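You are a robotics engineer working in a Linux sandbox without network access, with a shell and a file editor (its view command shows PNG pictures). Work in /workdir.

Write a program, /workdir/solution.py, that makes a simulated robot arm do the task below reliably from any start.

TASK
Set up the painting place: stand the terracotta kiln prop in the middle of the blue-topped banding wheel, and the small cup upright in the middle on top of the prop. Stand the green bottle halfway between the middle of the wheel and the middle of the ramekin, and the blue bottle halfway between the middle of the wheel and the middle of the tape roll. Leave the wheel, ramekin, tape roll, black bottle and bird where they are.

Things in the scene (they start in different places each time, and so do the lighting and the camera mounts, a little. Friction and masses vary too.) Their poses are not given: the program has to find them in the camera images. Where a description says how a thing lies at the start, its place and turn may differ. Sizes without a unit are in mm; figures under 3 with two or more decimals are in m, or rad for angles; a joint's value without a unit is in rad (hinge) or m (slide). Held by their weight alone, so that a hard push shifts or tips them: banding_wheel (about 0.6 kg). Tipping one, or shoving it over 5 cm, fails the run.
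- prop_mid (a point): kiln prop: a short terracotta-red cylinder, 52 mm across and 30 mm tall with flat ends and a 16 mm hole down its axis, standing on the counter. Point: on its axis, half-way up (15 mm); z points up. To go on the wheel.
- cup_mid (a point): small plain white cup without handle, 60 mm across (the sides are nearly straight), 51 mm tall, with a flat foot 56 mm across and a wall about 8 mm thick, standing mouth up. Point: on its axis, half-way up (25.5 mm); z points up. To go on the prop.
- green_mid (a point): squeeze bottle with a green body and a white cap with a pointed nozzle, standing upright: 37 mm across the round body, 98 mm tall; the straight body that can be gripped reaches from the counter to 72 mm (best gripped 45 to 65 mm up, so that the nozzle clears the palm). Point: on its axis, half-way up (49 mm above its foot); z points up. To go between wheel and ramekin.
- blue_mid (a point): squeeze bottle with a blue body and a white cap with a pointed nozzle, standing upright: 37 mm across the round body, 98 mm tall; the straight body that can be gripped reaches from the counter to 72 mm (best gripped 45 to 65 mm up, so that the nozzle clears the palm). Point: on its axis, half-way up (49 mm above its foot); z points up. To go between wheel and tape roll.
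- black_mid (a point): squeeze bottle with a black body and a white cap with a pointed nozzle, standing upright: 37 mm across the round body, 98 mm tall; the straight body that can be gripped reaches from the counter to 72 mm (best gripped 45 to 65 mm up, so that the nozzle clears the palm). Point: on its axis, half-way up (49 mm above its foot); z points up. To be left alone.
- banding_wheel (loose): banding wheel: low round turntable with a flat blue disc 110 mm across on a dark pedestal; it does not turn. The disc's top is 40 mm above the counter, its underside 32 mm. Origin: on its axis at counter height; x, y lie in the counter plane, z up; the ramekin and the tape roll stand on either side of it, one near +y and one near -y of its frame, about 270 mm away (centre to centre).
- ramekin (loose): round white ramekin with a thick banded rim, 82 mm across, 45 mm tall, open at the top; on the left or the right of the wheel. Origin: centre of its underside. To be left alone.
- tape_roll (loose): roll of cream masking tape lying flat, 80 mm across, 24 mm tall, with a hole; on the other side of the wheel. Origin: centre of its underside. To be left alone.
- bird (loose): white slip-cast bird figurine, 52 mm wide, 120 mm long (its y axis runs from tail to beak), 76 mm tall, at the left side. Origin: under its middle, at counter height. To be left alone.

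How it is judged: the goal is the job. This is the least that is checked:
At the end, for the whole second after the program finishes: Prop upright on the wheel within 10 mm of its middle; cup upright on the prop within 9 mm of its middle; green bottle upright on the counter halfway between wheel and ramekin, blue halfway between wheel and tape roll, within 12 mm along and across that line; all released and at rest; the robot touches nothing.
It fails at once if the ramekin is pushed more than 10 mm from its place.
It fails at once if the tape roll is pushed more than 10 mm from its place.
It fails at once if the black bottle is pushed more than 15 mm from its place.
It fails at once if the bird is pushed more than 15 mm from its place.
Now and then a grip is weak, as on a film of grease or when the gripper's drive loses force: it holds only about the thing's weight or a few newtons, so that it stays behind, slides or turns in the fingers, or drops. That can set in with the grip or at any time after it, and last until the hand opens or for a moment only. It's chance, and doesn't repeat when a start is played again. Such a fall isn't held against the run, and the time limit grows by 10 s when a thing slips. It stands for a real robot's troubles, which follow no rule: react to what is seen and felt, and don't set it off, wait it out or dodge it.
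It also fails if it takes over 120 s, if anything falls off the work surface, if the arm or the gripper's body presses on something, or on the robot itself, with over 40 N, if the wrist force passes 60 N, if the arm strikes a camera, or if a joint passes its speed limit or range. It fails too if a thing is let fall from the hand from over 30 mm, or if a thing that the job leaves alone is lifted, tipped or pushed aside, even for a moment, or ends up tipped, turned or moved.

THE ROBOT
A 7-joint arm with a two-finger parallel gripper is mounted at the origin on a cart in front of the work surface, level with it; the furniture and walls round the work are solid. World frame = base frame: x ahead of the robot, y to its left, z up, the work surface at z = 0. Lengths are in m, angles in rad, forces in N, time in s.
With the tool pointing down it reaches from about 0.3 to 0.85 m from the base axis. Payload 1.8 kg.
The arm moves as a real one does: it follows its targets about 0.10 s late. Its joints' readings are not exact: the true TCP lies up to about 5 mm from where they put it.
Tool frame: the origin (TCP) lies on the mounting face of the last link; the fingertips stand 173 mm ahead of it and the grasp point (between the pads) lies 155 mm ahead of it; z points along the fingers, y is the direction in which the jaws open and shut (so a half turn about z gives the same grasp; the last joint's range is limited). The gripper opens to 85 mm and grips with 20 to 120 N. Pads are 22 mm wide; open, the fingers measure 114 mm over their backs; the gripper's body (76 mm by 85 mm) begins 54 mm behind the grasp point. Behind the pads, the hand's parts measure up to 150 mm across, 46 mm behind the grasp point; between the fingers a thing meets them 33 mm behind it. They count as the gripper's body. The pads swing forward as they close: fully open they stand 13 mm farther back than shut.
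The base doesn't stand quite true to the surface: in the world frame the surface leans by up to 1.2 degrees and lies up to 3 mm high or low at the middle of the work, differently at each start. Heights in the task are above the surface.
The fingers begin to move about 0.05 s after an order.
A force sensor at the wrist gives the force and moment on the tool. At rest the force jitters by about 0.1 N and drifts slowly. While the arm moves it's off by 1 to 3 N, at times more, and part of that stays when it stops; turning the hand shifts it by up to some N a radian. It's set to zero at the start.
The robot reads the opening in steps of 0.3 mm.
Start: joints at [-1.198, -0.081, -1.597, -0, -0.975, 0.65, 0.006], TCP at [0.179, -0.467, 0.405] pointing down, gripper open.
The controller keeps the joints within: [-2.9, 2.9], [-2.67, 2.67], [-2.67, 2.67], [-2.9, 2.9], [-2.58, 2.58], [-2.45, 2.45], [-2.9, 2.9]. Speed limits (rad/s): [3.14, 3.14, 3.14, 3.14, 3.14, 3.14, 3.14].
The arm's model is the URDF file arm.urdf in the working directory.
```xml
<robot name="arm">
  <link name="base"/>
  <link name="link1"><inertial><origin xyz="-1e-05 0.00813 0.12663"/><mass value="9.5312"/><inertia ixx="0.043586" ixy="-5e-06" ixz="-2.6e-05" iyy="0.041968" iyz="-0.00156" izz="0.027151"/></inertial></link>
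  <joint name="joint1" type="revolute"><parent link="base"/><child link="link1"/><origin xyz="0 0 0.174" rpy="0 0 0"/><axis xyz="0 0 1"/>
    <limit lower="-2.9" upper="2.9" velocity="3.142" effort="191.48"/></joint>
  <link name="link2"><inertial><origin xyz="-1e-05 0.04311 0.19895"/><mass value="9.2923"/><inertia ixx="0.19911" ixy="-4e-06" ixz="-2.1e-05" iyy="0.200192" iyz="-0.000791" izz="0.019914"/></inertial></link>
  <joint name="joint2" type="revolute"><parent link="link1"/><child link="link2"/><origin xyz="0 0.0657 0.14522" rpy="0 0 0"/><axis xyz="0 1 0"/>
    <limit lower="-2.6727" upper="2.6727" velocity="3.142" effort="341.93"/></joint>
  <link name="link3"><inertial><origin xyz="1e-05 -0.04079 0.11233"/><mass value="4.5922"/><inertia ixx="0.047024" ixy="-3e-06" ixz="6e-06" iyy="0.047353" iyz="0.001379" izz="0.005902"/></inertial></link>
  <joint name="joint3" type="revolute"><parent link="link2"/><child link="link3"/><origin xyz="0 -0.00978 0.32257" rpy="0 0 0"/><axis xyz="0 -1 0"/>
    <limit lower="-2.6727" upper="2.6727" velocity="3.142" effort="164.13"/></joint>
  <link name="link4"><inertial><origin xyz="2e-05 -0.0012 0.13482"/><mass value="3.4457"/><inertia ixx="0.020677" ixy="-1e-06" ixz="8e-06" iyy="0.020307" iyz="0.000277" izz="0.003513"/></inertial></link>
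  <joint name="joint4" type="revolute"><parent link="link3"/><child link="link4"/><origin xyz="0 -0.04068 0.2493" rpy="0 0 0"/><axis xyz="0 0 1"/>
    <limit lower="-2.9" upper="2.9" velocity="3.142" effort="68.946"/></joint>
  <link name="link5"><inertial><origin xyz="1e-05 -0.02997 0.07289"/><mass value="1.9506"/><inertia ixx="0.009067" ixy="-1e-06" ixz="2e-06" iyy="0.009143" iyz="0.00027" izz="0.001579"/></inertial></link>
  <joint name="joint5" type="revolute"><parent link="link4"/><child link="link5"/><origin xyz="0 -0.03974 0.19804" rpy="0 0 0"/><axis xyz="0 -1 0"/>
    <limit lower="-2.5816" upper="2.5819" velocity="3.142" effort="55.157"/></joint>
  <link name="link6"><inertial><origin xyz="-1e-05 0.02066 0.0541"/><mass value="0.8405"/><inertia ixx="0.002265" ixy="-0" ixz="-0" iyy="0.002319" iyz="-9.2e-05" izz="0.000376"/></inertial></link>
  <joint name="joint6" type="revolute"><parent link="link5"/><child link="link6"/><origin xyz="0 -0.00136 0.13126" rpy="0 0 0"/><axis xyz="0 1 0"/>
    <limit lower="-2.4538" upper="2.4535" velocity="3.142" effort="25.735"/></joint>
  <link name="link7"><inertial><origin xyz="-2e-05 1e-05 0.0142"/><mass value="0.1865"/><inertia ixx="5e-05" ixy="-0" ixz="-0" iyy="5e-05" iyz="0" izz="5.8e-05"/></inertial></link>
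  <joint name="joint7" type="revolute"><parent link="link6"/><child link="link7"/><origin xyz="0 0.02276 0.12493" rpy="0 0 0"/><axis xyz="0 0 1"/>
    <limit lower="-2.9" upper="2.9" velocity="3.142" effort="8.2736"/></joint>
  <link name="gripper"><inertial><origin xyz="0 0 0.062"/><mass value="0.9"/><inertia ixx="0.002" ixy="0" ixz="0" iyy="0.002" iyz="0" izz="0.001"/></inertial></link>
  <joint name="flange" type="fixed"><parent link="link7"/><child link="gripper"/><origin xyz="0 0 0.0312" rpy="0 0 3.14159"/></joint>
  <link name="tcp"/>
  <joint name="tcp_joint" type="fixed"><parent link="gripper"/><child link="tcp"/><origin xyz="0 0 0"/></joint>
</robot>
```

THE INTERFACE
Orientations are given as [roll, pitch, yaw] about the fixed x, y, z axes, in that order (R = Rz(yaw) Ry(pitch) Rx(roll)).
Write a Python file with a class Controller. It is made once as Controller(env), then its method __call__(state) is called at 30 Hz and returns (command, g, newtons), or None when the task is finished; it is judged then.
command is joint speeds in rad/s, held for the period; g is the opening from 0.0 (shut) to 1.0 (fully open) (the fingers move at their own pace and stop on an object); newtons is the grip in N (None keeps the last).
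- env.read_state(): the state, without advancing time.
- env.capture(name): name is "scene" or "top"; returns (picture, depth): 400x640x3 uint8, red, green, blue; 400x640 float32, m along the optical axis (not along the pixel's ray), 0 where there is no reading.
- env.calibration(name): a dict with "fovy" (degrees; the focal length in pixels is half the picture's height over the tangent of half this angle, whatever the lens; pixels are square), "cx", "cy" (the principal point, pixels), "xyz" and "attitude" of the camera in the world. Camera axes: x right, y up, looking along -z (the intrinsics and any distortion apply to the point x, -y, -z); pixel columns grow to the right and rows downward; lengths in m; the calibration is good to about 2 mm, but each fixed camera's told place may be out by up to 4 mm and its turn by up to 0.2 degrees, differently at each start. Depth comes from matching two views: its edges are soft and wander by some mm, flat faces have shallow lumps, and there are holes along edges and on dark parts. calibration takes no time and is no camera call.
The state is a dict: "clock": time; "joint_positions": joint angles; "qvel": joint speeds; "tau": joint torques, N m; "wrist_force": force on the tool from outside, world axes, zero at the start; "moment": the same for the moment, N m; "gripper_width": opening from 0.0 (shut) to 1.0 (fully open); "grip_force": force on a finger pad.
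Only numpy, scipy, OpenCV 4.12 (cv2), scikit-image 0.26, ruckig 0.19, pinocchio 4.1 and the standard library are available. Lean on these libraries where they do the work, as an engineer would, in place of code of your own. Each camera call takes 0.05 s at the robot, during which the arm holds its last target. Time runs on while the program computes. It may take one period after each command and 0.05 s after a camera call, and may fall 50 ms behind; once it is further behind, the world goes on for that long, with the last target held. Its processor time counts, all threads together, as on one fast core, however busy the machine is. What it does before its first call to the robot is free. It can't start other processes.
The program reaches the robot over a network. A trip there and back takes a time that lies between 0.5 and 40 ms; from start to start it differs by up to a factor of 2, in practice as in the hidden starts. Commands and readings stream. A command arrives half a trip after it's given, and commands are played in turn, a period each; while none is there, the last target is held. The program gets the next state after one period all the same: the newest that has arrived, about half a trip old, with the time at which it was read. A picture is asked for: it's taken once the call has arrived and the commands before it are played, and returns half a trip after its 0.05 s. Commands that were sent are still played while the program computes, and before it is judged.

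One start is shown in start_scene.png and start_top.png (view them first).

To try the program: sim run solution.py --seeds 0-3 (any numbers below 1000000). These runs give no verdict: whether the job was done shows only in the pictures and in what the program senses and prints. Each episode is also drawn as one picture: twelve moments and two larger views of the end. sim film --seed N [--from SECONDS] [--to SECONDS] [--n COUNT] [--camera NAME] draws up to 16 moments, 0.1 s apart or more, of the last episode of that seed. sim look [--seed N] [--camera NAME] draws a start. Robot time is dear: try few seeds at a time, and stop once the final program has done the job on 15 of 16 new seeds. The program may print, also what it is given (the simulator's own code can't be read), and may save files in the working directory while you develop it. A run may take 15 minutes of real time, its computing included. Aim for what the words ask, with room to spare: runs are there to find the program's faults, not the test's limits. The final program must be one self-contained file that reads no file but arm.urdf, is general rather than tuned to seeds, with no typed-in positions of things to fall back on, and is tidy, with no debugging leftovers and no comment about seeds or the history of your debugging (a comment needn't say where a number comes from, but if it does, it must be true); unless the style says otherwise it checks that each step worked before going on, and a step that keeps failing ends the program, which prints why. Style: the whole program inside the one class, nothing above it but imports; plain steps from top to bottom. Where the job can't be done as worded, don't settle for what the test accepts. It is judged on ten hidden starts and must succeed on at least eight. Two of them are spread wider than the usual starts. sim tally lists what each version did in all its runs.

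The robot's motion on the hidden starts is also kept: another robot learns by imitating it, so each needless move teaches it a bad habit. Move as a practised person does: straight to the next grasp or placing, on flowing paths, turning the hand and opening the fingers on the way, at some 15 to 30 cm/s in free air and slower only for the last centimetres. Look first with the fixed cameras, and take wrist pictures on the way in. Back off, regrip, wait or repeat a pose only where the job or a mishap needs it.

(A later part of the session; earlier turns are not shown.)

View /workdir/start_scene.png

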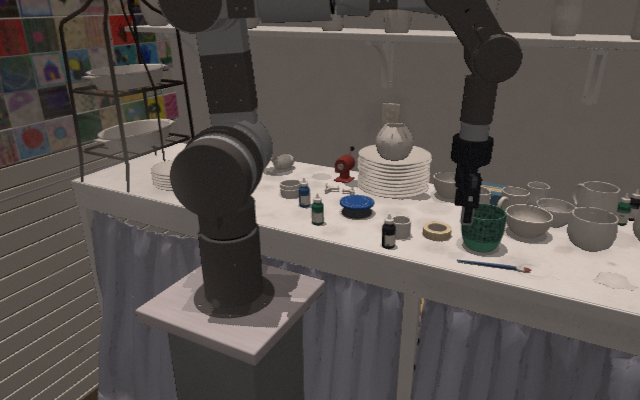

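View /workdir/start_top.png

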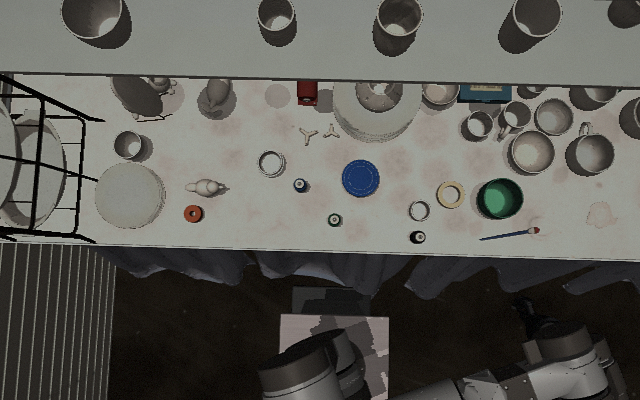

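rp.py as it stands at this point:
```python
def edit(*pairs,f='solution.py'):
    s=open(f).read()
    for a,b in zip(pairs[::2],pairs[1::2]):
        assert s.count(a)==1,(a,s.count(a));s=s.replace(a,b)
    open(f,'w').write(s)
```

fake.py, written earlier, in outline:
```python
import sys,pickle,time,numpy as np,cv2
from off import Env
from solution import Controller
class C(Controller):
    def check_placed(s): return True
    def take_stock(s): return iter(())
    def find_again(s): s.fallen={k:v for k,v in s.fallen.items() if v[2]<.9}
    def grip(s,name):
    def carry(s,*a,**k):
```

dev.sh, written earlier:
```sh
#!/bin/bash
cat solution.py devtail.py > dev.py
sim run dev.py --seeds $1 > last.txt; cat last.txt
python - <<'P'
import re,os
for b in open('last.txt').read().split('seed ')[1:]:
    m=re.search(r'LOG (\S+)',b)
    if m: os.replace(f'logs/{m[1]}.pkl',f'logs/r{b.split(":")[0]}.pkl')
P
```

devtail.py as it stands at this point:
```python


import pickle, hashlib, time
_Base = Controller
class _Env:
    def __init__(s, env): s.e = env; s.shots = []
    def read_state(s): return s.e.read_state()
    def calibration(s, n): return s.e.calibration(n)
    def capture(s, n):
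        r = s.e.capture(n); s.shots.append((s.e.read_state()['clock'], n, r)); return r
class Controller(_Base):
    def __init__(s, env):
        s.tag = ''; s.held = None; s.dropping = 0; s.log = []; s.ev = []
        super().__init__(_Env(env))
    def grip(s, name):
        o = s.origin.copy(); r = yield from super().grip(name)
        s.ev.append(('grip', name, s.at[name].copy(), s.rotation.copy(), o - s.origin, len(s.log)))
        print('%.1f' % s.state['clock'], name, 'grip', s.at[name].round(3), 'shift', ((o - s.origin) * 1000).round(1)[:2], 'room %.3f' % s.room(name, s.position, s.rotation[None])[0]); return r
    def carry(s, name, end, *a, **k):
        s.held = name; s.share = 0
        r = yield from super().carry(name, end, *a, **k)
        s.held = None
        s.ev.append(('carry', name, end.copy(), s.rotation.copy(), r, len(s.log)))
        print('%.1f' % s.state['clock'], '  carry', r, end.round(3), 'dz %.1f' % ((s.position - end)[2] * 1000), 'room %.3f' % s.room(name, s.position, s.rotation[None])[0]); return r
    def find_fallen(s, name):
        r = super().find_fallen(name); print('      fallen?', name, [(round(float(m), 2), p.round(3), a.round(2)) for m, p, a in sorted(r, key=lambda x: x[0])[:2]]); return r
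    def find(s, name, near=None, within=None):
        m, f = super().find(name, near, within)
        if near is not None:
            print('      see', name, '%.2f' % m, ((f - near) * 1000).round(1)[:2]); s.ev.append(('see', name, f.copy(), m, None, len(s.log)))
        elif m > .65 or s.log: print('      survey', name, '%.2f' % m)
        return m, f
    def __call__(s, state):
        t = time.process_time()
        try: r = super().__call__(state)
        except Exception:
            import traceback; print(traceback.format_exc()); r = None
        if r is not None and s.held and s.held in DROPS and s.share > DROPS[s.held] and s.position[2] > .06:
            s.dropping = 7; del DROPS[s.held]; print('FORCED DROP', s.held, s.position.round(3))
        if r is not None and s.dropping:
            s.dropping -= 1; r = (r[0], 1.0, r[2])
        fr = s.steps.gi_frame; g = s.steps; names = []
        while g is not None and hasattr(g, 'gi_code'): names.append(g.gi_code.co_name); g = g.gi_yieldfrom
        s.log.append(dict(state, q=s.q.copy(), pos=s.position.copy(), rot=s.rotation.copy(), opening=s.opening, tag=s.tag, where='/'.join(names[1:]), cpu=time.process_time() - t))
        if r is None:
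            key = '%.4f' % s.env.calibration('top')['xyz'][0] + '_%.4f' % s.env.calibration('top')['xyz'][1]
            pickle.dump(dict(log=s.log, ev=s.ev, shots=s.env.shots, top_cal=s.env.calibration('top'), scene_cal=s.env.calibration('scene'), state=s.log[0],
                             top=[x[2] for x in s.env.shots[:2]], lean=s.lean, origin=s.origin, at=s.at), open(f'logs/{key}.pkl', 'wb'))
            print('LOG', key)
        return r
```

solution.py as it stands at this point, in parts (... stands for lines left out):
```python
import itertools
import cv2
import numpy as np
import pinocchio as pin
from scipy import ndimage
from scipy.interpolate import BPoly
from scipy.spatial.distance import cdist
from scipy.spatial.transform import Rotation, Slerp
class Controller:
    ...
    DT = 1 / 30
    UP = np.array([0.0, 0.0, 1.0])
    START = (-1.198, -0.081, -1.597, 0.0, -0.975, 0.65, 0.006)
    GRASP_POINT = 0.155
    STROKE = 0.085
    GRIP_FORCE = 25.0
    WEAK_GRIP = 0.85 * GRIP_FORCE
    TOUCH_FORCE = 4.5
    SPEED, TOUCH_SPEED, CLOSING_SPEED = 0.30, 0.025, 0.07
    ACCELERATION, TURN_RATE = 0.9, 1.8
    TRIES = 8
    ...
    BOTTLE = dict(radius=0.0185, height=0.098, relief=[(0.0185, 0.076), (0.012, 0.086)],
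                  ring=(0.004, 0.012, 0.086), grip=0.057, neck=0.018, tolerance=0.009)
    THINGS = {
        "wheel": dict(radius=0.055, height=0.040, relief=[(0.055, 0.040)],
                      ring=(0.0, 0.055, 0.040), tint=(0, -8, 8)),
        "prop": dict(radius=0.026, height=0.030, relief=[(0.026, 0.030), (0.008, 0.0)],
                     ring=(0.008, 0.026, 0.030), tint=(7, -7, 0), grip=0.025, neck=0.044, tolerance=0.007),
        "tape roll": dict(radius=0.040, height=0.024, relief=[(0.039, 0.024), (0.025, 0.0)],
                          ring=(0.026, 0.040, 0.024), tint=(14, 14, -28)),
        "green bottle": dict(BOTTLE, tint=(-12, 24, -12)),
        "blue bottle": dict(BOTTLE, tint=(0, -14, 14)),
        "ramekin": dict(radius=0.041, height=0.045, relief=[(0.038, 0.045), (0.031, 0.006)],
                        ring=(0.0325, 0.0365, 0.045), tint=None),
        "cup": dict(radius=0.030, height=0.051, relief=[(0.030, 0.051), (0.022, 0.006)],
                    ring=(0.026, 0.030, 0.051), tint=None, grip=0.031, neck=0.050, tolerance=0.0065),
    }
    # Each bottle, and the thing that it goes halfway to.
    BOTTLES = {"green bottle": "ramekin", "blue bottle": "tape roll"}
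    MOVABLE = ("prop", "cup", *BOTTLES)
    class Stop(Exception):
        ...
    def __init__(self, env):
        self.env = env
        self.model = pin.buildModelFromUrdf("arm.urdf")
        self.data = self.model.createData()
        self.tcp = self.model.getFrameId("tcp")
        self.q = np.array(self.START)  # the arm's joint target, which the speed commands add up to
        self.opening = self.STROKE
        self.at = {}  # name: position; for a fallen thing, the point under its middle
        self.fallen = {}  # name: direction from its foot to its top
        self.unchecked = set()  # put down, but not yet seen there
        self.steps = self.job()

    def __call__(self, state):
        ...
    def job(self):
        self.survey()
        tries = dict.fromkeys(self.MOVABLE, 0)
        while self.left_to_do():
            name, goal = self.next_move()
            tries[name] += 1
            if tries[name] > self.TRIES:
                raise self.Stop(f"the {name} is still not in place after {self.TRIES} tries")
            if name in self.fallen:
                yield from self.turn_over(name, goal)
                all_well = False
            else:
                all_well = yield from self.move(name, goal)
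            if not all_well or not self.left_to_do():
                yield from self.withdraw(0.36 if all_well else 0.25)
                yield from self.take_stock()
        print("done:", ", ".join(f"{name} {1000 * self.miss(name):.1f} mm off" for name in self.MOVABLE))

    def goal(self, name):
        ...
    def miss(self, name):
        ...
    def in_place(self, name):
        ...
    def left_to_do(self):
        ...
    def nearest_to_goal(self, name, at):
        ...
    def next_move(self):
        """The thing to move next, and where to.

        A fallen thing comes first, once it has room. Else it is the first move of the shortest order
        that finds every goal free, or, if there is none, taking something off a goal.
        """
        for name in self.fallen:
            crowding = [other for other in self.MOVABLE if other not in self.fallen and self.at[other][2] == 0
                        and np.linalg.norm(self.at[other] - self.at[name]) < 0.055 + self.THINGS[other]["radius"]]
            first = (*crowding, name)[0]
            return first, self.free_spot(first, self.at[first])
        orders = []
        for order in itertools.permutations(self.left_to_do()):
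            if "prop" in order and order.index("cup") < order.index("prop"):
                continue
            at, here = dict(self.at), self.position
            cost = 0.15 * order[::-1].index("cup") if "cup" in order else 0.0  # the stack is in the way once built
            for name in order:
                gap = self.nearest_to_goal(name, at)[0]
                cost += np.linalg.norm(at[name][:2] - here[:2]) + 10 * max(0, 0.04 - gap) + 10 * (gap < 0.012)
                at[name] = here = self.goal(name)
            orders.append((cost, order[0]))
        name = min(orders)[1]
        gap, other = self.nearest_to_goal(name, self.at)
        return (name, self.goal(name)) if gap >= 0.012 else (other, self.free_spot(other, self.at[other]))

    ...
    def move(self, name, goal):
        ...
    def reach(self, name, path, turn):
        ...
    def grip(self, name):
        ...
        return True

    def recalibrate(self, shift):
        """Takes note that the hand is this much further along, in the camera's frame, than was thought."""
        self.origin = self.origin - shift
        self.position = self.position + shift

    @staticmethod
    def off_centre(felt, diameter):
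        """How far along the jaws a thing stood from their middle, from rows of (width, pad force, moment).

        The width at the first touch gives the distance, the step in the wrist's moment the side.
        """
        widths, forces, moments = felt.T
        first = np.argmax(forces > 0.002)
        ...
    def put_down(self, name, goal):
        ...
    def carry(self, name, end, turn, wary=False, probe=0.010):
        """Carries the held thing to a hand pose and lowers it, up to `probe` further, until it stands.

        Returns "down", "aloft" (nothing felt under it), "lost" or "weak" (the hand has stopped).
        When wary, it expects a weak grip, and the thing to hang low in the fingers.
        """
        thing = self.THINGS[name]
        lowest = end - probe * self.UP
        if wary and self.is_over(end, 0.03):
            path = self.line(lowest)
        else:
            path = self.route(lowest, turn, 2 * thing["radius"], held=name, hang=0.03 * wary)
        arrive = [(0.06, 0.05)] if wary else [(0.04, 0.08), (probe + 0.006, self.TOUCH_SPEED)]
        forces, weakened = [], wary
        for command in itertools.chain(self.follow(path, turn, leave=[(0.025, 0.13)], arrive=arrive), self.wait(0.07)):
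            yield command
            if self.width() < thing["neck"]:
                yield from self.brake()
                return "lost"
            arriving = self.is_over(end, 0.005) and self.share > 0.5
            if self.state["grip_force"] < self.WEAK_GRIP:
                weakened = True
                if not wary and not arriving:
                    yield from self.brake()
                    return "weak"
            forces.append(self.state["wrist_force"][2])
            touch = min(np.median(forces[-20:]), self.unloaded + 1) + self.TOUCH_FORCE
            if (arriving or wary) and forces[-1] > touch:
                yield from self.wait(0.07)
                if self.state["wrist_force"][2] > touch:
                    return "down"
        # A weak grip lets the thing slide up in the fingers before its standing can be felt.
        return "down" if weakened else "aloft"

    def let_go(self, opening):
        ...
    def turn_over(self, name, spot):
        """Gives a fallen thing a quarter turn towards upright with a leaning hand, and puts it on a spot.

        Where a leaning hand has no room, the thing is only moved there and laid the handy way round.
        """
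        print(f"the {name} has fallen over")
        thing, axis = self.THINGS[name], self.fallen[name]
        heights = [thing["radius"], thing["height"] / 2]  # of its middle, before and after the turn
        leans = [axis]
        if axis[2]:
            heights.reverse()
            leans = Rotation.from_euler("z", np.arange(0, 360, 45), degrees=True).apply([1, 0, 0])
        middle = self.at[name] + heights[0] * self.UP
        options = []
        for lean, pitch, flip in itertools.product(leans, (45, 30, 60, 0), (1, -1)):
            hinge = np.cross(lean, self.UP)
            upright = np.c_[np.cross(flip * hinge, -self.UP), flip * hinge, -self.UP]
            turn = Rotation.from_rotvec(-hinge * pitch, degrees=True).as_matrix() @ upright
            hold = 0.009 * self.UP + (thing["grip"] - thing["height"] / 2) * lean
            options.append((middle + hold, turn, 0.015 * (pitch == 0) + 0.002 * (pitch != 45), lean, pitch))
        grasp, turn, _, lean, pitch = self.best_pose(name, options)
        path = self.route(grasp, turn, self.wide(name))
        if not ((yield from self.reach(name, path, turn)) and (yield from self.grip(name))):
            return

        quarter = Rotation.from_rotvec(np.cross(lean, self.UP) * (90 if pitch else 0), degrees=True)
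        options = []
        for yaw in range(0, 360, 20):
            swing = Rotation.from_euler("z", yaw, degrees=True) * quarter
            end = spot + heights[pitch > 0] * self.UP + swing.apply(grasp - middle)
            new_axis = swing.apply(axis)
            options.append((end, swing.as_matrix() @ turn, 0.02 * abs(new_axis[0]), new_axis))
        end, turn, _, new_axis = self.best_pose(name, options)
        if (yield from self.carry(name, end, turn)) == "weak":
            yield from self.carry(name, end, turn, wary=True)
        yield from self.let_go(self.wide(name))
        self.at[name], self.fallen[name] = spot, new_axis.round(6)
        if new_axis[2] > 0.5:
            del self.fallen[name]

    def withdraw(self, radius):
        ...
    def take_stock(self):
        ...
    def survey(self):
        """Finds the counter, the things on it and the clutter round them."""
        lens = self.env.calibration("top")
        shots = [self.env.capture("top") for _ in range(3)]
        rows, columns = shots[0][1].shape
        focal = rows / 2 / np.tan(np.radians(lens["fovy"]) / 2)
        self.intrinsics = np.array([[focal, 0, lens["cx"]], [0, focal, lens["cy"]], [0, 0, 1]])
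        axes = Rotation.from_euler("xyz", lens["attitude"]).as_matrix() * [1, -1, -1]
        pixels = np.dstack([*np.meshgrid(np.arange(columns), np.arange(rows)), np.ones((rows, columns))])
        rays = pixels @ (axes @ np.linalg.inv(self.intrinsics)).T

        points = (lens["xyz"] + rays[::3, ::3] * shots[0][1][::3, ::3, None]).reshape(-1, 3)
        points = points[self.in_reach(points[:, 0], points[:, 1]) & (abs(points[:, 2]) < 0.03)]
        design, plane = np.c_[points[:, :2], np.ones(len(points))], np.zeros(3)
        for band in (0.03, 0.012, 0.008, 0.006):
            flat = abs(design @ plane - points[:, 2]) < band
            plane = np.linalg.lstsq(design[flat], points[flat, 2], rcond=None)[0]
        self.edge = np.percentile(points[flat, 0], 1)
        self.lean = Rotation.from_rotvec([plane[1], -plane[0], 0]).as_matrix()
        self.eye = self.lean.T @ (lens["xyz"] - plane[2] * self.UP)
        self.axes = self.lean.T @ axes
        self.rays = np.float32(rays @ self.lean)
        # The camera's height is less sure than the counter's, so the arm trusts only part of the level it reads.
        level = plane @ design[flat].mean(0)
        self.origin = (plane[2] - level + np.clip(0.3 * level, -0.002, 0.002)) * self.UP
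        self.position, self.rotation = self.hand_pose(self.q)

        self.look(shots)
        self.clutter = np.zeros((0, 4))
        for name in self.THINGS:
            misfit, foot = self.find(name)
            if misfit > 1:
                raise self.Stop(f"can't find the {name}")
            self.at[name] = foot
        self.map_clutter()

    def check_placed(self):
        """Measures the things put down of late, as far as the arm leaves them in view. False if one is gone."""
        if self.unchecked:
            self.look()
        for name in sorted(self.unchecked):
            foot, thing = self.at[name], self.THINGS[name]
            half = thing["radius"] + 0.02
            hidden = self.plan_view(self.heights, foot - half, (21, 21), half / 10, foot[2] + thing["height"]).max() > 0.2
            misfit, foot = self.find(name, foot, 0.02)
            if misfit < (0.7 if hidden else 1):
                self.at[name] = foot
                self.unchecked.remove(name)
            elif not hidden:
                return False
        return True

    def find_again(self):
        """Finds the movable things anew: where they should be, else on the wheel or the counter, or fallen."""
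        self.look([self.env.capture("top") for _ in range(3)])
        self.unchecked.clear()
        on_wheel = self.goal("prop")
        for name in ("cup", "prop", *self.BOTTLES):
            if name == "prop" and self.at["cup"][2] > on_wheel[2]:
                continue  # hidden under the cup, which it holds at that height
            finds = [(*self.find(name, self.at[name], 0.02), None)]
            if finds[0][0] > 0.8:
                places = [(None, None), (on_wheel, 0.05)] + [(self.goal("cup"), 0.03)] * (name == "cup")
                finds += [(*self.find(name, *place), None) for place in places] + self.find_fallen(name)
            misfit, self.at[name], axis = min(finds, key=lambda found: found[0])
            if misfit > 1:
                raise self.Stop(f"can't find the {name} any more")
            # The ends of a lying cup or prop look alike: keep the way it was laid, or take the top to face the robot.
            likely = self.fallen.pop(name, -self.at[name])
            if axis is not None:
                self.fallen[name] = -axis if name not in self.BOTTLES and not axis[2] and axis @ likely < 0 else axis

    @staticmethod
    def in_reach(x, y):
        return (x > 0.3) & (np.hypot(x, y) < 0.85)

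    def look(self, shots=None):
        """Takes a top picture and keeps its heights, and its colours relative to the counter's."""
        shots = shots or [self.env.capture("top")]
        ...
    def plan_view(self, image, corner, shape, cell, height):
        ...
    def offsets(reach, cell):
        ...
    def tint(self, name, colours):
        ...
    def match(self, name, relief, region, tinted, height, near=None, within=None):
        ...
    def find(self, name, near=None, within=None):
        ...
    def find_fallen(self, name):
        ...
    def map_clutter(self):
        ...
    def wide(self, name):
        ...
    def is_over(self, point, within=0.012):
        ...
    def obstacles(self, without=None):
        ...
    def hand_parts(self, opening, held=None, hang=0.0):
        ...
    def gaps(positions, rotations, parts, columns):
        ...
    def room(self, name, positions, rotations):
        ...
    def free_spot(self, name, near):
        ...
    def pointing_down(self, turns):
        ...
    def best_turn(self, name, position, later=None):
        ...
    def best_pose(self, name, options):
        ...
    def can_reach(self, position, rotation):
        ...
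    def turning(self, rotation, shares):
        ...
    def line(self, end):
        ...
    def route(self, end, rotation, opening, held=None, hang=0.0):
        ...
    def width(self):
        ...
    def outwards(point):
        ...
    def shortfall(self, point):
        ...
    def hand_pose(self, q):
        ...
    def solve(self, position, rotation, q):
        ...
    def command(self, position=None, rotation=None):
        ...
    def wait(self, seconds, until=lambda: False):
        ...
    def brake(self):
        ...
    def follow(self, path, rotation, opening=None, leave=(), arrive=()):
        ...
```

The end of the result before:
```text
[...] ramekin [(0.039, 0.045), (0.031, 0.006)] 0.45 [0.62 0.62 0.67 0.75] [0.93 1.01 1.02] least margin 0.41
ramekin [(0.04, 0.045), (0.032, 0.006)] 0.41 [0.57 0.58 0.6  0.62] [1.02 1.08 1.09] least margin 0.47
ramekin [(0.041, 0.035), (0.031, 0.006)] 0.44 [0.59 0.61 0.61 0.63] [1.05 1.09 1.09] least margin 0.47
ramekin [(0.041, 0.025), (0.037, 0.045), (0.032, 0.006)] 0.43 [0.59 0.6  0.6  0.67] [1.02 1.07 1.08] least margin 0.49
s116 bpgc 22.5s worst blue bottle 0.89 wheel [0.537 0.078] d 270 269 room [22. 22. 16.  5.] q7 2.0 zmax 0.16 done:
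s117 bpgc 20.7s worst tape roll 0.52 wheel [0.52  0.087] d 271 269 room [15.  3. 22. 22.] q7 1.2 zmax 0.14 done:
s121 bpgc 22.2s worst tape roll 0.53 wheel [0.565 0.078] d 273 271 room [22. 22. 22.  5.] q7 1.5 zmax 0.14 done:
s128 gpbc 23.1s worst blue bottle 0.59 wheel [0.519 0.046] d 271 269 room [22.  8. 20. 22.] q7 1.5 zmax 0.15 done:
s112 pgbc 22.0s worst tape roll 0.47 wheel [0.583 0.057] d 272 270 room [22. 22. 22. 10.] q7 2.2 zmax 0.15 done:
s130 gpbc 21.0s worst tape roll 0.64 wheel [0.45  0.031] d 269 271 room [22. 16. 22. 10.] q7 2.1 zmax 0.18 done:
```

```bash
cd /workdir; python - <<'E'
from rp import edit
edit("(0, -14, 14)","(0, -20, 20)","(-12, 24, -12)","(-18, 36, -18)","[(0.038, 0.045), (0.031, 0.006)]","[(0.040, 0.045), (0.032, 0.006)]",
"10 * max(0, 0.04 - gap)","25 * max(0, 0.055 - gap)",
'''        self.map_clutter()
''','''        for name in self.BOTTLES.values():
            if not 0.2 < np.linalg.norm(self.at[name] - self.at["wheel"]) < 0.34:
                raise self.Stop(f"what looks like the {name} doesn't stand beside the wheel")
        self.map_clutter()
''')
edit("    def grip(s, name):","""    def survey(s):
        super().survey()
        if 'bias' in DROPS: s.recalibrate(np.array(DROPS['bias']))
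    def grip(s, name):""",f='devtail.py')
E
python dry.py data/s1??.pkl | awk '{print}' | sort -t'[' -k3 | python -c "
import sys,re
for l in sys.stdin:
    r=[float(x) for x in re.findall(r'\[(.*?)\]',l)[1].split()]
    if min(r)<16 or 'done' not in l or float(l.split(' wheel [')[0].split()[-1])>.7: print(l,end='')
"
cat > swap.py <<'E'
from fake import *
class D(C):
    def survey(s):
        super().survey();g,b=s.goal('green bottle'),s.goal('blue bottle');s.at['green bottle']=b+[.01,.01,0];s.at['blue bottle']=g+[-.01,0,0]
    def move(s,n,g):
        print(n,s.at[n],'->',g);return (yield from super().move(n,g))
run(D(Env(pickle.load(open('data/s100.pkl','rb')))))
E
python swap.py
./dev.sh 28 "{'bias':[.021,.008,0]}" | grep -v drawn;  ./dev.sh 18-18 "{'cup':.35}" | grep -v "drawn\|  see\|survey";./dev.sh 29-30 "{'cup':.5,'blue bottle':.6}" | grep -v "drawn\|  see\|survey"
```

```text
s124 pcgb 23.8s worst cup 0.50 wheel [ 0.47  -0.016] d 273 269 room [15. 22. 22. 22.] q7 2.0 zmax 0.21 done:
s118 gbpc 21.9s worst cup 0.51 wheel [0.585 0.038] d 266 265 room [21. 22. 15. 22.] q7 2.2 zmax 0.14 done:
s117 gpbc 22.8s worst tape roll 0.52 wheel [0.52  0.087] d 271 269 room [22. 22. 15. 22.] q7 1.7 zmax 0.15 done:
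s129 gpbc 22.0s worst cup 0.73 wheel [ 0.56  -0.098] d 271 270 room [22. 22. 22. 22.] q7 1.9 zmax 0.14 done:
prop [ 0.459 -0.13   0.   ] -> [0.578 0.043 0.04 ]
green bottle [ 0.564 -0.081  0.   ] -> [ 0.44 -0.14  0.  ]
cup [ 0.494 -0.039  0.   ] -> [0.578 0.043 0.07 ]
blue bottle [0.595 0.176 0.   ] -> [ 0.554 -0.091  0.   ]
green bottle [ 0.44 -0.14  0.  ] -> [0.605 0.176 0.   ]
done: prop 0.0 mm off, cup 0.0 mm off, green bottle 0.0 mm off, blue bottle 0.0 mm off
seed 28: ran (33.7 s, 1.49 s of it while the program computed)
  peaks (forces smoothed over 0.04 s; joint_speed as a share of its limit): {'wrist_N': 18.14, 'joint_speed': 0.75}
  printed:
    bumped into something at the green bottle
          see cup 0.45 [0. 0.]
          see prop 0.46 [0. 0.]
          see green bottle 3.02 [-22. -10.]
          survey green bottle 1.39
          see green bottle 3.54 [-18.   28.5]
          fallen? green bottle [(0.61, array([ 0.342, -0.373,  0.   ]), array([-0.67, -0.74,  0.  ])), (0.61, array([ 0.342, -0.37 ,  0.   ]), array([-0.81, -0.59,  0.  ]))]
          see blue bottle 0.43 [ 0. -0.]
          see cup 0.41 [0. 0.]
          see prop 0.43 [0.5 0. ]
          see green bottle 1.47 [14.  9.]
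          survey green bottle 1.37
          see green bottle 3.54 [12.5 10.5]
          fallen? green bottle [(0.62, array([ 0.342, -0.373,  0.   ]), array([-0.67, -0.74,  0.  ])), (0.63, array([ 0.354, -0.361,  0.   ]), array([0.67, 0.74, 0.  ]))]
          see blue bottle 0.47 [0. 0.]
    the green bottle has fallen over
    7.8 green bottle grip [ 0.342 -0.373  0.   ] shift [0. 0.] room 0.022
    10.4   carry down [ 0.429 -0.133  0.057] dz 3.7 room 0.022
          see cup 0.45 [0. 0.]
          see prop 0.37 [0. 0.]
          see green bottle 0.27 [-6. -1.]
          see blue bottle 0.47 [0. 0.]
    14.4 green bottle grip [ 0.417 -0.141  0.   ] shift [-5.   4.5] room 0.022
    16.1   carry down [ 0.552 -0.132  0.057] dz -3.6 room 0.022
          see green bottle 0.36 [0.5 1.5]
    18.7 blue bottle grip [ 0.432 -0.236  0.   ] shift [-0.2  0.3] room 0.022
    21.5   carry down [0.6   0.132 0.057] dz -3.8 room 0.021
          see blue bottle 0.30 [-4.  2.]
    24.0 prop grip [0.452 0.107 0.   ] shift [-4.1  1.7] room 0.022
    25.8   carry down [0.576 0.    0.065] dz -3.2 room 0.010
          see prop 0.39 [ 0.5 -0.5]
    28.5 cup grip [0.486 0.22  0.   ] shift [-0.5  0.1] room 0.022
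    30.6   carry down [ 0.576 -0.     0.101] dz -4.3 room 0.019
          see cup 0.44 [ 1.  -1.5]
          see green bottle 0.35 [ 0.  -0.5]
          see blue bottle 0.37 [0. 0.]
    done: prop 0.7 mm off, cup 1.8 mm off, green bottle 1.1 mm off, blue bottle 4.5 mm off
    LOG 0.3181_0.0471
1 run
seed 18: ran (47.31 s, 2.07 s of it while the program computed)
  peaks (forces smoothed over 0.04 s; joint_speed as a share of its limit): {'wrist_N': 27.86, 'joint_speed': 0.69}
  printed:
    4.2 blue bottle grip [0.534 0.118 0.   ] shift [1.3 0.5] room 0.022
    4.8   carry weak [ 0.536 -0.123  0.057] dz 64.4 room 0.022
    the grip on the blue bottle is weak: setting it down
    6.9   carry down [0.535 0.119 0.057] dz 0.4 room 0.022
    7.9 blue bottle grip [ 0.535  0.119 -0.   ] shift [-0.1 -0. ] room 0.022
    10.1   carry down [ 0.536 -0.123  0.057] dz -4.2 room 0.022
    12.9 green bottle grip [ 0.418 -0.282  0.   ] shift [-0.2 -0.1] room 0.022
    15.8   carry down [0.584 0.144 0.057] dz -4.0 room 0.022
    18.4 prop grip [0.426 0.258 0.   ] shift [1.7 0.7] room 0.022
    20.8   carry down [0.559 0.011 0.065] dz -2.9 room 0.010
    23.5 cup grip [ 0.396 -0.184  0.   ] shift [-0.5 -0.2] room 0.022
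    FORCED DROP cup [ 0.454 -0.116  0.116]
    24.4   carry weak [0.56  0.011 0.101] dz 22.8 room 0.021
    the grip on the cup is weak: setting it down
    24.8   carry lost [ 0.445 -0.08   0.031] dz 71.8 room 0.022
    the cup slipped out of the fingers
          fallen? cup [(0.83, array([ 0.516, -0.046,  0.   ]), array([0.5 , 0.87, 0.  ])), (0.84, array([ 0.516, -0.046,  0.   ]), array([0.67, 0.74, 0.  ]))]
          fallen? cup [(0.84, array([ 0.516, -0.046,  0.   ]), array([0.5 , 0.87, 0.  ])), (0.85, array([ 0.516, -0.046,  0.   ]), array([0.67, 0.74, 0.  ]))]
    the cup has fallen over
    29.8 cup grip [ 0.516 -0.046  0.   ] shift [0. 0.] room 0.011
    32.0   carry down [ 0.444 -0.065  0.039] dz -2.3 room 0.022
          fallen? cup [(0.2, array([ 0.447, -0.061,  0.   ]), array([0.31, 0.95, 0.  ])), (0.33, array([ 0.447, -0.061,  0.   ]), array([0.5 , 0.87, 0.  ]))]
          fallen? cup [(0.3, array([ 0.447, -0.064,  0.   ]), array([0.31, 0.95, 0.  ])), (0.4, array([ 0.447, -0.064,  0.   ]), array([0.5 , 0.87, 0.  ]))]
    the cup has fallen over
    37.1 cup grip [ 0.447 -0.064  0.   ] shift [0. 0.] room 0.015
    37.3   carry weak [ 0.439 -0.053  0.031] dz 17.8 room 0.015
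    38.0   carry down [ 0.439 -0.053  0.031] dz 6.6 room 0.022
          fallen? cup [(1.5, array([ 0.555, -0.121,  0.   ]), array([-0.31,  0.95,  0.  ])), (1.51, array([ 0.555, -0.121,  0.   ]), array([0.31, 0.95, 0.  ]))]
    42.2 cup grip [ 0.442 -0.133  0.   ] shift [-0.6  0.4] room 0.022
    44.2   carry down [0.562 0.014 0.101] dz -4.6 room 0.019
    done: prop 4.6 mm off, cup 1.8 mm off, green bottle 1.6 mm off, blue bottle 1.6 mm off
    LOG 0.3068_0.0373
1 run
seed 29: ran (46.65 s, 1.49 s of it while the program computed)
  peaks (forces smoothed over 0.04 s; joint_speed as a share of its limit): {'wrist_N': 25.67, 'joint_speed': 0.8}
  printed:
    3.0 green bottle grip [ 0.456 -0.314  0.   ] shift [-0.4 -0.1] room 0.022
    3.2   carry weak [ 0.524 -0.093  0.057] dz 6.0 room 0.022
    the grip on the green bottle is weak: setting it down
    3.6   carry down [ 0.456 -0.315  0.057] dz 0.0 room 0.022
    4.6 green bottle grip [ 0.456 -0.315  0.   ] shift [0. 0.] room 0.022
    6.8   carry down [ 0.524 -0.093  0.057] dz -4.3 room 0.022
    9.3 prop grip [ 0.426 -0.146  0.   ] shift [-0.6 -0.1] room 0.021
    11.4   carry down [0.537 0.043 0.065] dz -3.0 room 0.010
    13.8 blue bottle grip [0.453 0.14  0.   ] shift [-0.2 -0. ] room 0.022
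    FORCED DROP blue bottle [0.515 0.163 0.104]
    14.7   carry weak [0.548 0.175 0.057] dz 44.4 room 0.022
    the grip on the blue bottle is weak: setting it down
    15.1   carry down [0.548 0.175 0.057] dz 30.0 room 0.022
          fallen? blue bottle [(1.5, array([0.528, 0.164, 0.   ]), array([-0.81, -0.59,  0.  ])), (1.51, array([0.531, 0.164, 0.   ]), array([-0.91, -0.41,  0.  ]))]
    21.3 cup grip [ 0.434 -0.04   0.   ] shift [2.4 0. ] room 0.022
    FORCED DROP cup [0.49  0.003 0.127]
    22.2   carry weak [0.538 0.043 0.101] dz 36.7 room 0.022
    the grip on the cup is weak: setting it down
    22.7   carry lost [0.538 0.043 0.101] dz 64.6 room 0.022
    the cup slipped out of the fingers
          fallen? cup [(0.26, array([ 0.429, -0.043,  0.   ]), array([0.81, 0.59, 0.  ])), (0.35, array([ 0.429, -0.043,  0.   ]), array([0.67, 0.74, 0.  ]))]
          fallen? cup [(0.24, array([ 0.426, -0.043,  0.   ]), array([0.81, 0.59, 0.  ])), (0.33, array([ 0.426, -0.043,  0.   ]), array([0.91, 0.41, 0.  ]))]
    the cup has fallen over
    27.8 cup grip [ 0.426 -0.043  0.   ] shift [0. 0.] room 0.022
    29.9   carry down [ 0.415 -0.032  0.031] dz 1.6 room 0.016
    34.3 blue bottle grip [0.523 0.161 0.   ] shift [-3.1 -1.5] room 0.022
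    35.8   carry down [0.548 0.175 0.057] dz -2.7 room 0.022
    38.1 prop grip [0.546 0.051 0.04 ] shift [0.3 0.2] room 0.016
    39.6   carry down [0.537 0.043 0.065] dz -2.9 room 0.010
    41.8 cup grip [ 0.418 -0.04   0.   ] shift [1.2 0.6] room 0.022
    43.7   carry down [0.539 0.043 0.101] dz -4.0 room 0.020
    done: prop 2.0 mm off, cup 0.7 mm off, green bottle 3.0 mm off, blue bottle 2.2 mm off
    LOG 0.3602_0.0809
seed 30: ran (44.38 s, 2.15 s of it while the program computed)
  peaks (forces smoothed over 0.04 s; joint_speed as a share of its limit): {'wrist_N': 27.35, 'joint_speed': 0.71}
  printed:
    3.6 prop grip [ 0.514 -0.028  0.   ] shift [-5.6 -2.1] room 0.022
    5.2   carry down [0.532 0.098 0.065] dz -1.3 room 0.013
    7.7 green bottle grip [0.468 0.254 0.   ] shift [-0.4 -0.2] room 0.022
    9.3   carry down [0.527 0.233 0.057] dz -4.8 room 0.022
    13.3 blue bottle grip [ 0.385 -0.352  0.   ] shift [2.4 0.9] room 0.022
    FORCED DROP blue bottle [ 0.449 -0.138  0.128]
    14.7   carry weak [ 0.536 -0.036  0.057] dz 66.7 room 0.022
    the grip on the blue bottle is weak: setting it down
    15.3   carry lost [ 0.536 -0.036  0.057] dz 73.6 room 0.022
    the blue bottle slipped out of the fingers
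          fallen? blue bottle [(0.32, array([ 0.489, -0.055,  0.   ]), array([0.31, 0.95, 0.  ])), (0.38, array([ 0.489, -0.055,  0.   ]), array([0.5 , 0.87, 0.  ]))]
          fallen? blue bottle [(0.35, array([ 0.489, -0.055,  0.   ]), array([0.31, 0.95, 0.  ])), (0.36, array([ 0.489, -0.055,  0.   ]), array([0.5 , 0.87, 0.  ]))]
    the blue bottle has fallen over
    21.1 blue bottle grip [ 0.489 -0.055  0.   ] shift [0. 0.] room 0.022
    23.4   carry down [ 0.477 -0.069  0.057] dz -6.0 room 0.022
    27.6 blue bottle grip [ 0.478 -0.062  0.   ] shift [ 1.1 -0.3] room 0.022
    27.9   carry weak [ 0.536 -0.036  0.057] dz 14.2 room 0.022
    the grip on the blue bottle is weak: setting it down
    28.5   carry down [ 0.479 -0.062  0.057] dz 0.0 room 0.022
    29.5 blue bottle grip [ 0.479 -0.062 -0.   ] shift [-0.2  0.1] room 0.022
    30.1   carry weak [ 0.536 -0.036  0.057] dz 48.8 room 0.022
    the grip on the blue bottle is weak: setting it down
    31.4   carry down [ 0.536 -0.036  0.057] dz -1.8 room 0.022
    34.0 cup grip [ 0.415 -0.238  0.   ] shift [ 0.8 -0.2] room 0.022
    FORCED DROP cup [ 0.441 -0.053  0.126]
    35.2   carry weak [0.534 0.1   0.101] dz 31.8 room 0.022
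    the grip on the cup is weak: setting it down
    35.6   carry lost [ 0.44  -0.02   0.031] dz 67.5 room 0.011
    the cup slipped out of the fingers
          fallen? cup [(0.63, array([0.504, 0.002, 0.   ]), array([-0.91,  0.41,  0.  ])), (0.66, array([0.504, 0.002, 0.   ]), array([-0.81,  0.59,  0.  ]))]
          fallen? cup [(0.61, array([0.504, 0.002, 0.   ]), array([-0.91,  0.41,  0.  ])), (0.65, array([0.504, 0.002, 0.   ]), array([-0.81,  0.59,  0.  ]))]
    41.0 blue bottle grip [ 0.542 -0.04   0.   ] shift [-2.7 -1.8] room 0.015
    42.9   carry down [ 0.44  -0.1    0.057] dz -2.7 room 0.022
    the cup has fallen over
    stopped: can't turn the cup upright from where it lies
    LOG 0.3076_0.0700
2 run
```

```bash
cd /workdir; python - <<'E'
from rp import edit
edit('''        if wary and self.is_over(end, 0.03):
''','''        if wary and self.is_over(end, 0.03) and np.allclose(turn, self.rotation, atol=0.2):
''',
'''        end, turn, _, new_axis = self.best_pose(name, options)
        if (yield from self.carry(name, end, turn)) == "weak":
            yield from self.carry(name, end, turn, wary=True)
        yield from self.let_go(self.wide(name))
        self.at[name], self.fallen[name] = spot, new_axis.round(6)
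        if new_axis[2] > 0.5:
''','''        end, end_turn, _, new_axis = self.best_pose(name, options)
        if (yield from self.carry(name, end, end_turn)) == "weak":
            print(f"the grip on the {name} is weak: setting it down")
            if self.share < 0.1:
                end, end_turn, spot, new_axis = grasp, turn, self.at[name], axis
            yield from self.carry(name, end, end_turn, wary=True, probe=0.0 if end is grasp else 0.010)
        yield from self.let_go(self.wide(name))
        self.at[name], self.fallen[name] = spot, new_axis.round(6)
        if new_axis[2] > 0.5:
''',
'''        if self.unchecked:
            self.look()
        for name in sorted(self.unchecked):
''','''        names = [name for name in self.MOVABLE if name in self.unchecked and not self.under_cup(name)]
        if names:
            self.look()
        for name in names:
''',
'''        self.unchecked.clear()
        on_wheel = self.goal("prop")
''','',
'''            if name == "prop" and self.at["cup"][2] > on_wheel[2]:
                continue  # hidden under the cup, which it holds at that height
''','''            if self.under_cup(name):
                continue
            self.unchecked.discard(name)
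''',
"(on_wheel, 0.05)",'(self.goal("prop"), 0.05)',
'''    @staticmethod
    def in_reach''','''    def under_cup(self, name):
        """Whether this is the prop, out of sight under the cup."""
        return name == "prop" and self.at["cup"][2] > self.goal("prop")[2]

    @staticmethod
    def in_reach''',
'''        print("done:", ", ".join(f"{name} {1000 * self.miss(name):.1f} mm off" for name in self.MOVABLE))
''','''        seen = [name for name in self.MOVABLE if name not in self.unchecked]
        print("done:", ", ".join(f"{name} seen {1000 * self.miss(name):.1f} mm off" for name in seen))
''',
'''        self.opening = self.STROKE
        self.at =''','''        self.opening = self.STROKE
        self.advance = np.zeros(3)  # the hand's step in the last period
        self.share = 0.0  # how far along its path the hand is, from 0 to 1
        self.unloaded = 0.0  # the wrist's upward force before the last grip
        self.at =''')
E
python fake.py data/s[01].pkl; sed -n 60,330p solution.py; awk 'length>125{print FILENAME": "FNR}' solution.py; wc -l solution.py
```

```text
done: 
data/s0.pkl 21.633333333333333 vq [0.66  0.899 0.813 0.012 0.426 0.385 1.831] qmin [-1.198 -0.451 -1.986 -0.    -1.122  0.36   0.006] cpu [0.014 0.015 0.016 0.364]
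done: 
data/s1.pkl 20.833333333333332 vq [0.648 0.89  0.879 0.018 0.415 0.411 1.384] qmin [-1.198 -0.426 -1.989 -0.011 -1.118  0.344 -0.472] cpu [0.016 0.016 0.025 0.306]

    def __init__(self, env):
        self.env = env
        self.model = pin.buildModelFromUrdf("arm.urdf")
        self.data = self.model.createData()
        self.tcp = self.model.getFrameId("tcp")
        self.q = np.array(self.START)  # the arm's joint target, which the speed commands add up to
        self.opening = self.STROKE
        self.advance = np.zeros(3)  # the hand's step in the last period
        self.share = 0.0  # how far along its path the hand is, from 0 to 1
        self.unloaded = 0.0  # the wrist's upward force before the last grip
        self.at = {}  # name: position; for a fallen thing, the point under its middle
        self.fallen = {}  # name: direction from its foot to its top
        self.unchecked = set()  # put down, but not yet seen there
        self.steps = self.job()

    def __call__(self, state):
        self.state = state
        try:
            return next(self.steps, None)
        except self.Stop as reason:
            print(f"stopped: {reason}")
            return None

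    # ---------------------------------------------------------------- the job

    def job(self):
        self.survey()
        tries = dict.fromkeys(self.MOVABLE, 0)
        while self.left_to_do():
            name, goal = self.next_move()
            tries[name] += 1
            if tries[name] > self.TRIES:
                raise self.Stop(f"the {name} is still not in place after {self.TRIES} tries")
            if name in self.fallen:
                yield from self.turn_over(name, goal)
                all_well = False
            else:
                all_well = yield from self.move(name, goal)
            if not all_well or not self.left_to_do():
                yield from self.withdraw(0.36 if all_well else 0.25)
                yield from self.take_stock()
        seen = [name for name in self.MOVABLE if name not in self.unchecked]
        print("done:", ", ".join(f"{name} seen {1000 * self.miss(name):.1f} mm off" for name in seen))

    def goal(self, name):
        if name == "prop":
            return self.at["wheel"] + self.THINGS["wheel"]["height"] * self.UP
        if name == "cup":
            prop = self.at["prop"] if self.in_place("prop") else self.goal("prop")
            return prop + self.THINGS["prop"]["height"] * self.UP
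        return (self.at["wheel"] + self.at[self.BOTTLES[name]]) / 2

    def miss(self, name):
        return np.linalg.norm(self.at[name] - self.goal(name))

    def in_place(self, name):
        supported = name != "cup" or self.in_place("prop")
        return supported and name not in self.fallen and self.miss(name) < self.THINGS[name]["tolerance"]

    def left_to_do(self):
        return [name for name in self.MOVABLE if not self.in_place(name)]

    def nearest_to_goal(self, name, at):
        """The gap between a thing at its goal and the nearest other movable thing, and that thing."""
        goal, radius = self.goal(name), self.THINGS[name]["radius"]
        return min((np.linalg.norm(at[other][:2] - goal[:2]) - self.THINGS[other]["radius"] - radius, other)
                   for other in self.MOVABLE if other != name and (name, other) != ("cup", "prop"))

    def next_move(self):
        """The thing to move next, and where to.

        A fallen thing comes first, once it has room. Else it is the first move of the shortest order
        that finds every goal free, or, if there is none, taking something off a goal.
        """
        for name in self.fallen:
            crowding = [other for other in self.MOVABLE if other not in self.fallen and self.at[other][2] == 0
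                        and np.linalg.norm(self.at[other] - self.at[name]) < 0.055 + self.THINGS[other]["radius"]]
            first = (*crowding, name)[0]
            return first, self.free_spot(first, self.at[first])
        orders = []
        for order in itertools.permutations(self.left_to_do()):
            if "prop" in order and order.index("cup") < order.index("prop"):
                continue
            at, here = dict(self.at), self.position
            cost = 0.15 * order[::-1].index("cup") if "cup" in order else 0.0  # the stack is in the way once built
            for name in order:
                gap = self.nearest_to_goal(name, at)[0]
                cost += np.linalg.norm(at[name][:2] - here[:2]) + 25 * max(0, 0.055 - gap) + 10 * (gap < 0.012)
                at[name] = here = self.goal(name)
            orders.append((cost, order[0]))
        name = min(orders)[1]
        gap, other = self.nearest_to_goal(name, self.at)
        return (name, self.goal(name)) if gap >= 0.012 else (other, self.free_spot(other, self.at[other]))

    # ---------------------------------------------------------------- the steps

    def move(self, name, goal):
        """Takes an upright thing to a goal. False if something went amiss that needs a fresh look."""
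        grasp = self.THINGS[name]["grip"] * self.UP
        if self.is_over(self.at[name]):
            turn, path = self.rotation, self.line(self.at[name] + grasp)
        else:
            turn = self.best_turn(name, self.at[name] + grasp, later=goal + grasp)
            path = self.route(self.at[name] + grasp, turn, self.wide(name))
        if not (yield from self.reach(name, path, turn)) or not self.check_placed():
            return False
        if name == "cup" and goal[2] > 0:
            if not self.in_place("prop"):
                return True
            goal = self.goal(name)
        if not (yield from self.grip(name)):
            return False
        return (yield from self.put_down(name, goal))

    def reach(self, name, path, turn):
        """Brings the open fingers down round a thing. False if one of them lands on something."""
        before = self.state
        for command in self.follow(path, turn, self.wide(name), arrive=[(0.035, 0.10)]):
            yield command
            if self.share < 0.999:
                before = self.state
            elif self.state["wrist_force"][2] > before["wrist_force"][2] + 2 * self.TOUCH_FORCE:
                print(f"bumped into something at the {name}")
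                # The moment tells which finger landed; the thing stands further that way than thought.
                self.recalibrate(0.008 * np.sign((self.state["moment"] - before["moment"]) @ turn[:, 0]) * turn[:, 1])
                yield self.command(self.position + 0.01 * self.UP, self.rotation)
                return False
        return True

    def grip(self, name):
        """Closes the fingers on the thing. True if they hold something of its width."""
        diameter = 2 * self.THINGS[name]["radius"]
        felt, self.unloaded = [], self.state["wrist_force"][2]
        while self.opening > diameter - 0.012 and self.state["grip_force"] < 4:
            self.opening -= self.CLOSING_SPEED * self.DT
            yield self.command()
            felt.append((self.width(), self.state["grip_force"], self.state["moment"] @ self.rotation[:, 0]))
        self.opening = 0.0
        yield from self.wait(0.07)
        yield from self.wait(0.2, until=lambda: self.state["grip_force"] > self.WEAK_GRIP)
        if not diameter - 0.007 < self.width() < diameter + 0.004:
            print(f"missed the {name}")
            yield from self.let_go(self.wide(name))
            return False
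        if name not in self.fallen and felt:
            # Where the thing was felt, against where it was seen, tells how far arm and camera disagree.
            jaws = self.rotation[:, 1]
            seen = (self.at[name] - self.hand_pose(self.state["joint_positions"])[0]) @ jaws
            self.recalibrate((seen - self.off_centre(np.array(felt), diameter)) * jaws)
        return True

    def recalibrate(self, shift):
        """Takes note that the hand is this much further along, in the camera's frame, than was thought."""
        self.origin = self.origin - shift
        self.position = self.position + shift

    @staticmethod
    def off_centre(felt, diameter):
        """How far along the jaws a thing stood from their middle, from rows of (width, pad force, moment).

        The width at the first touch gives the distance, the step in the wrist's moment the side.
        """
        widths, forces, moments = felt.T
        first = np.argmax(forces > 0.002)
        pushing = moments[first:][widths[first:] > diameter + 0.001]
        if first == 0 or len(pushing) == 0:
            return 0.0
        step = pushing.mean() - moments[:first][-6:].mean()
        return -np.sign(step) * (abs(step) > 0.015) * (widths[first - 1:first + 1].mean() - diameter) / 2

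    def put_down(self, name, goal):
        """Stands the held thing at the goal, or, if the grip weakens, on the handiest safe place."""
        grasp = self.THINGS[name]["grip"] * self.UP
        jaws, gripped_at = self.rotation[:, 1], self.position
        start = self.at[name] = self.at[name] + ((gripped_at - self.at[name]) @ jaws) * jaws  # centred by the jaws
        turn = self.best_turn(name, goal + grasp)
        outcome = yield from self.carry(name, goal + grasp, turn)
        if outcome == "weak":
            print(f"the grip on the {name} is weak: setting it down")
            places = [(start, 0.04), (goal, 0.08), (self.free_spot(name, self.position), 0.0)]
            goal = min(places, key=lambda place: np.linalg.norm(place[0][:2] - self.position[:2]) - place[1])[0]
            if goal is start:
                outcome = yield from self.carry(name, gripped_at, self.rotation, wary=True, probe=0.0)
            else:
                outcome = yield from self.carry(name, goal + grasp, self.best_turn(name, goal + grasp), wary=True)
        yield from self.let_go(self.wide(name))
        if outcome != "down":
            print(f"the {name} {'slipped out of the fingers' if outcome == 'lost' else 'was not felt to stand'}")
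            return False
        if goal is not start:
            self.at[name] = goal
            self.unchecked.add(name)
        return True

    def carry(self, name, end, turn, wary=False, probe=0.010):
        """Carries the held thing to a hand pose and lowers it, up to `probe` further, until it stands.

        Returns "down", "aloft" (nothing felt under it), "lost" or "weak" (the hand has stopped).
        When wary, it expects a weak grip, and the thing to hang low in the fingers.
        """
        thing = self.THINGS[name]
        lowest = end - probe * self.UP
        if wary and self.is_over(end, 0.03) and np.allclose(turn, self.rotation, atol=0.2):
            path = self.line(lowest)
        else:
            path = self.route(lowest, turn, 2 * thing["radius"], held=name, hang=0.03 * wary)
        arrive = [(0.06, 0.05)] if wary else [(0.04, 0.08), (probe + 0.006, self.TOUCH_SPEED)]
        forces, weakened = [], wary
        for command in itertools.chain(self.follow(path, turn, leave=[(0.025, 0.13)], arrive=arrive), self.wait(0.07)):
            yield command
            if self.width() < thing["neck"]:
                yield from self.brake()
                return "lost"
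            arriving = self.is_over(end, 0.005) and self.share > 0.5
            if self.state["grip_force"] < self.WEAK_GRIP:
                weakened = True
                if not wary and not arriving:
                    yield from self.brake()
                    return "weak"
            forces.append(self.state["wrist_force"][2])
            touch = min(np.median(forces[-20:]), self.unloaded + 1) + self.TOUCH_FORCE
            if (arriving or wary) and forces[-1] > touch:
                yield from self.wait(0.07)
                if self.state["wrist_force"][2] > touch:
                    return "down"
        # A weak grip lets the thing slide up in the fingers before its standing can be felt.
        return "down" if weakened else "aloft"

    def let_go(self, opening):
        clear = min(self.width() + 0.014, opening - 0.004)
        self.opening = opening
        yield from self.wait(0.5, until=lambda: self.width() > clear)

    def turn_over(self, name, spot):
        """Gives a fallen thing a quarter turn towards upright with a leaning hand, and puts it on a spot.

        Where a leaning hand has no room, the thing is only moved there and laid the handy way round.
        """
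        print(f"the {name} has fallen over")
        thing, axis = self.THINGS[name], self.fallen[name]
        heights = [thing["radius"], thing["height"] / 2]  # of its middle, before and after the turn
        leans = [axis]
        if axis[2]:
            heights.reverse()
            leans = Rotation.from_euler("z", np.arange(0, 360, 45), degrees=True).apply([1, 0, 0])
        middle = self.at[name] + heights[0] * self.UP
        options = []
        for lean, pitch, flip in itertools.product(leans, (45, 30, 60, 0), (1, -1)):
            hinge = np.cross(lean, self.UP)
            upright = np.c_[np.cross(flip * hinge, -self.UP), flip * hinge, -self.UP]
            turn = Rotation.from_rotvec(-hinge * pitch, degrees=True).as_matrix() @ upright
            hold = 0.009 * self.UP + (thing["grip"] - thing["height"] / 2) * lean
            options.append((middle + hold, turn, 0.015 * (pitch == 0) + 0.002 * (pitch != 45), lean, pitch))
        grasp, turn, _, lean, pitch = self.best_pose(name, options)
        path = self.route(grasp, turn, self.wide(name))
        if not ((yield from self.reach(name, path, turn)) and (yield from self.grip(name))):
            return

        quarter = Rotation.from_rotvec(np.cross(lean, self.UP) * (90 if pitch else 0), degrees=True)
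        options = []
        for yaw in range(0, 360, 20):
            swing = Rotation.from_euler("z", yaw, degrees=True) * quarter
            end = spot + heights[pitch > 0] * self.UP + swing.apply(grasp - middle)
            new_axis = swing.apply(axis)
            options.append((end, swing.as_matrix() @ turn, 0.02 * abs(new_axis[0]), new_axis))
        end, end_turn, _, new_axis = self.best_pose(name, options)
        if (yield from self.carry(name, end, end_turn)) == "weak":
            print(f"the grip on the {name} is weak: setting it down")
            if self.share < 0.1:
                end, end_turn, spot, new_axis = grasp, turn, self.at[name], axis
solution.py: 638
solution.py: 691
799 solution.py
```

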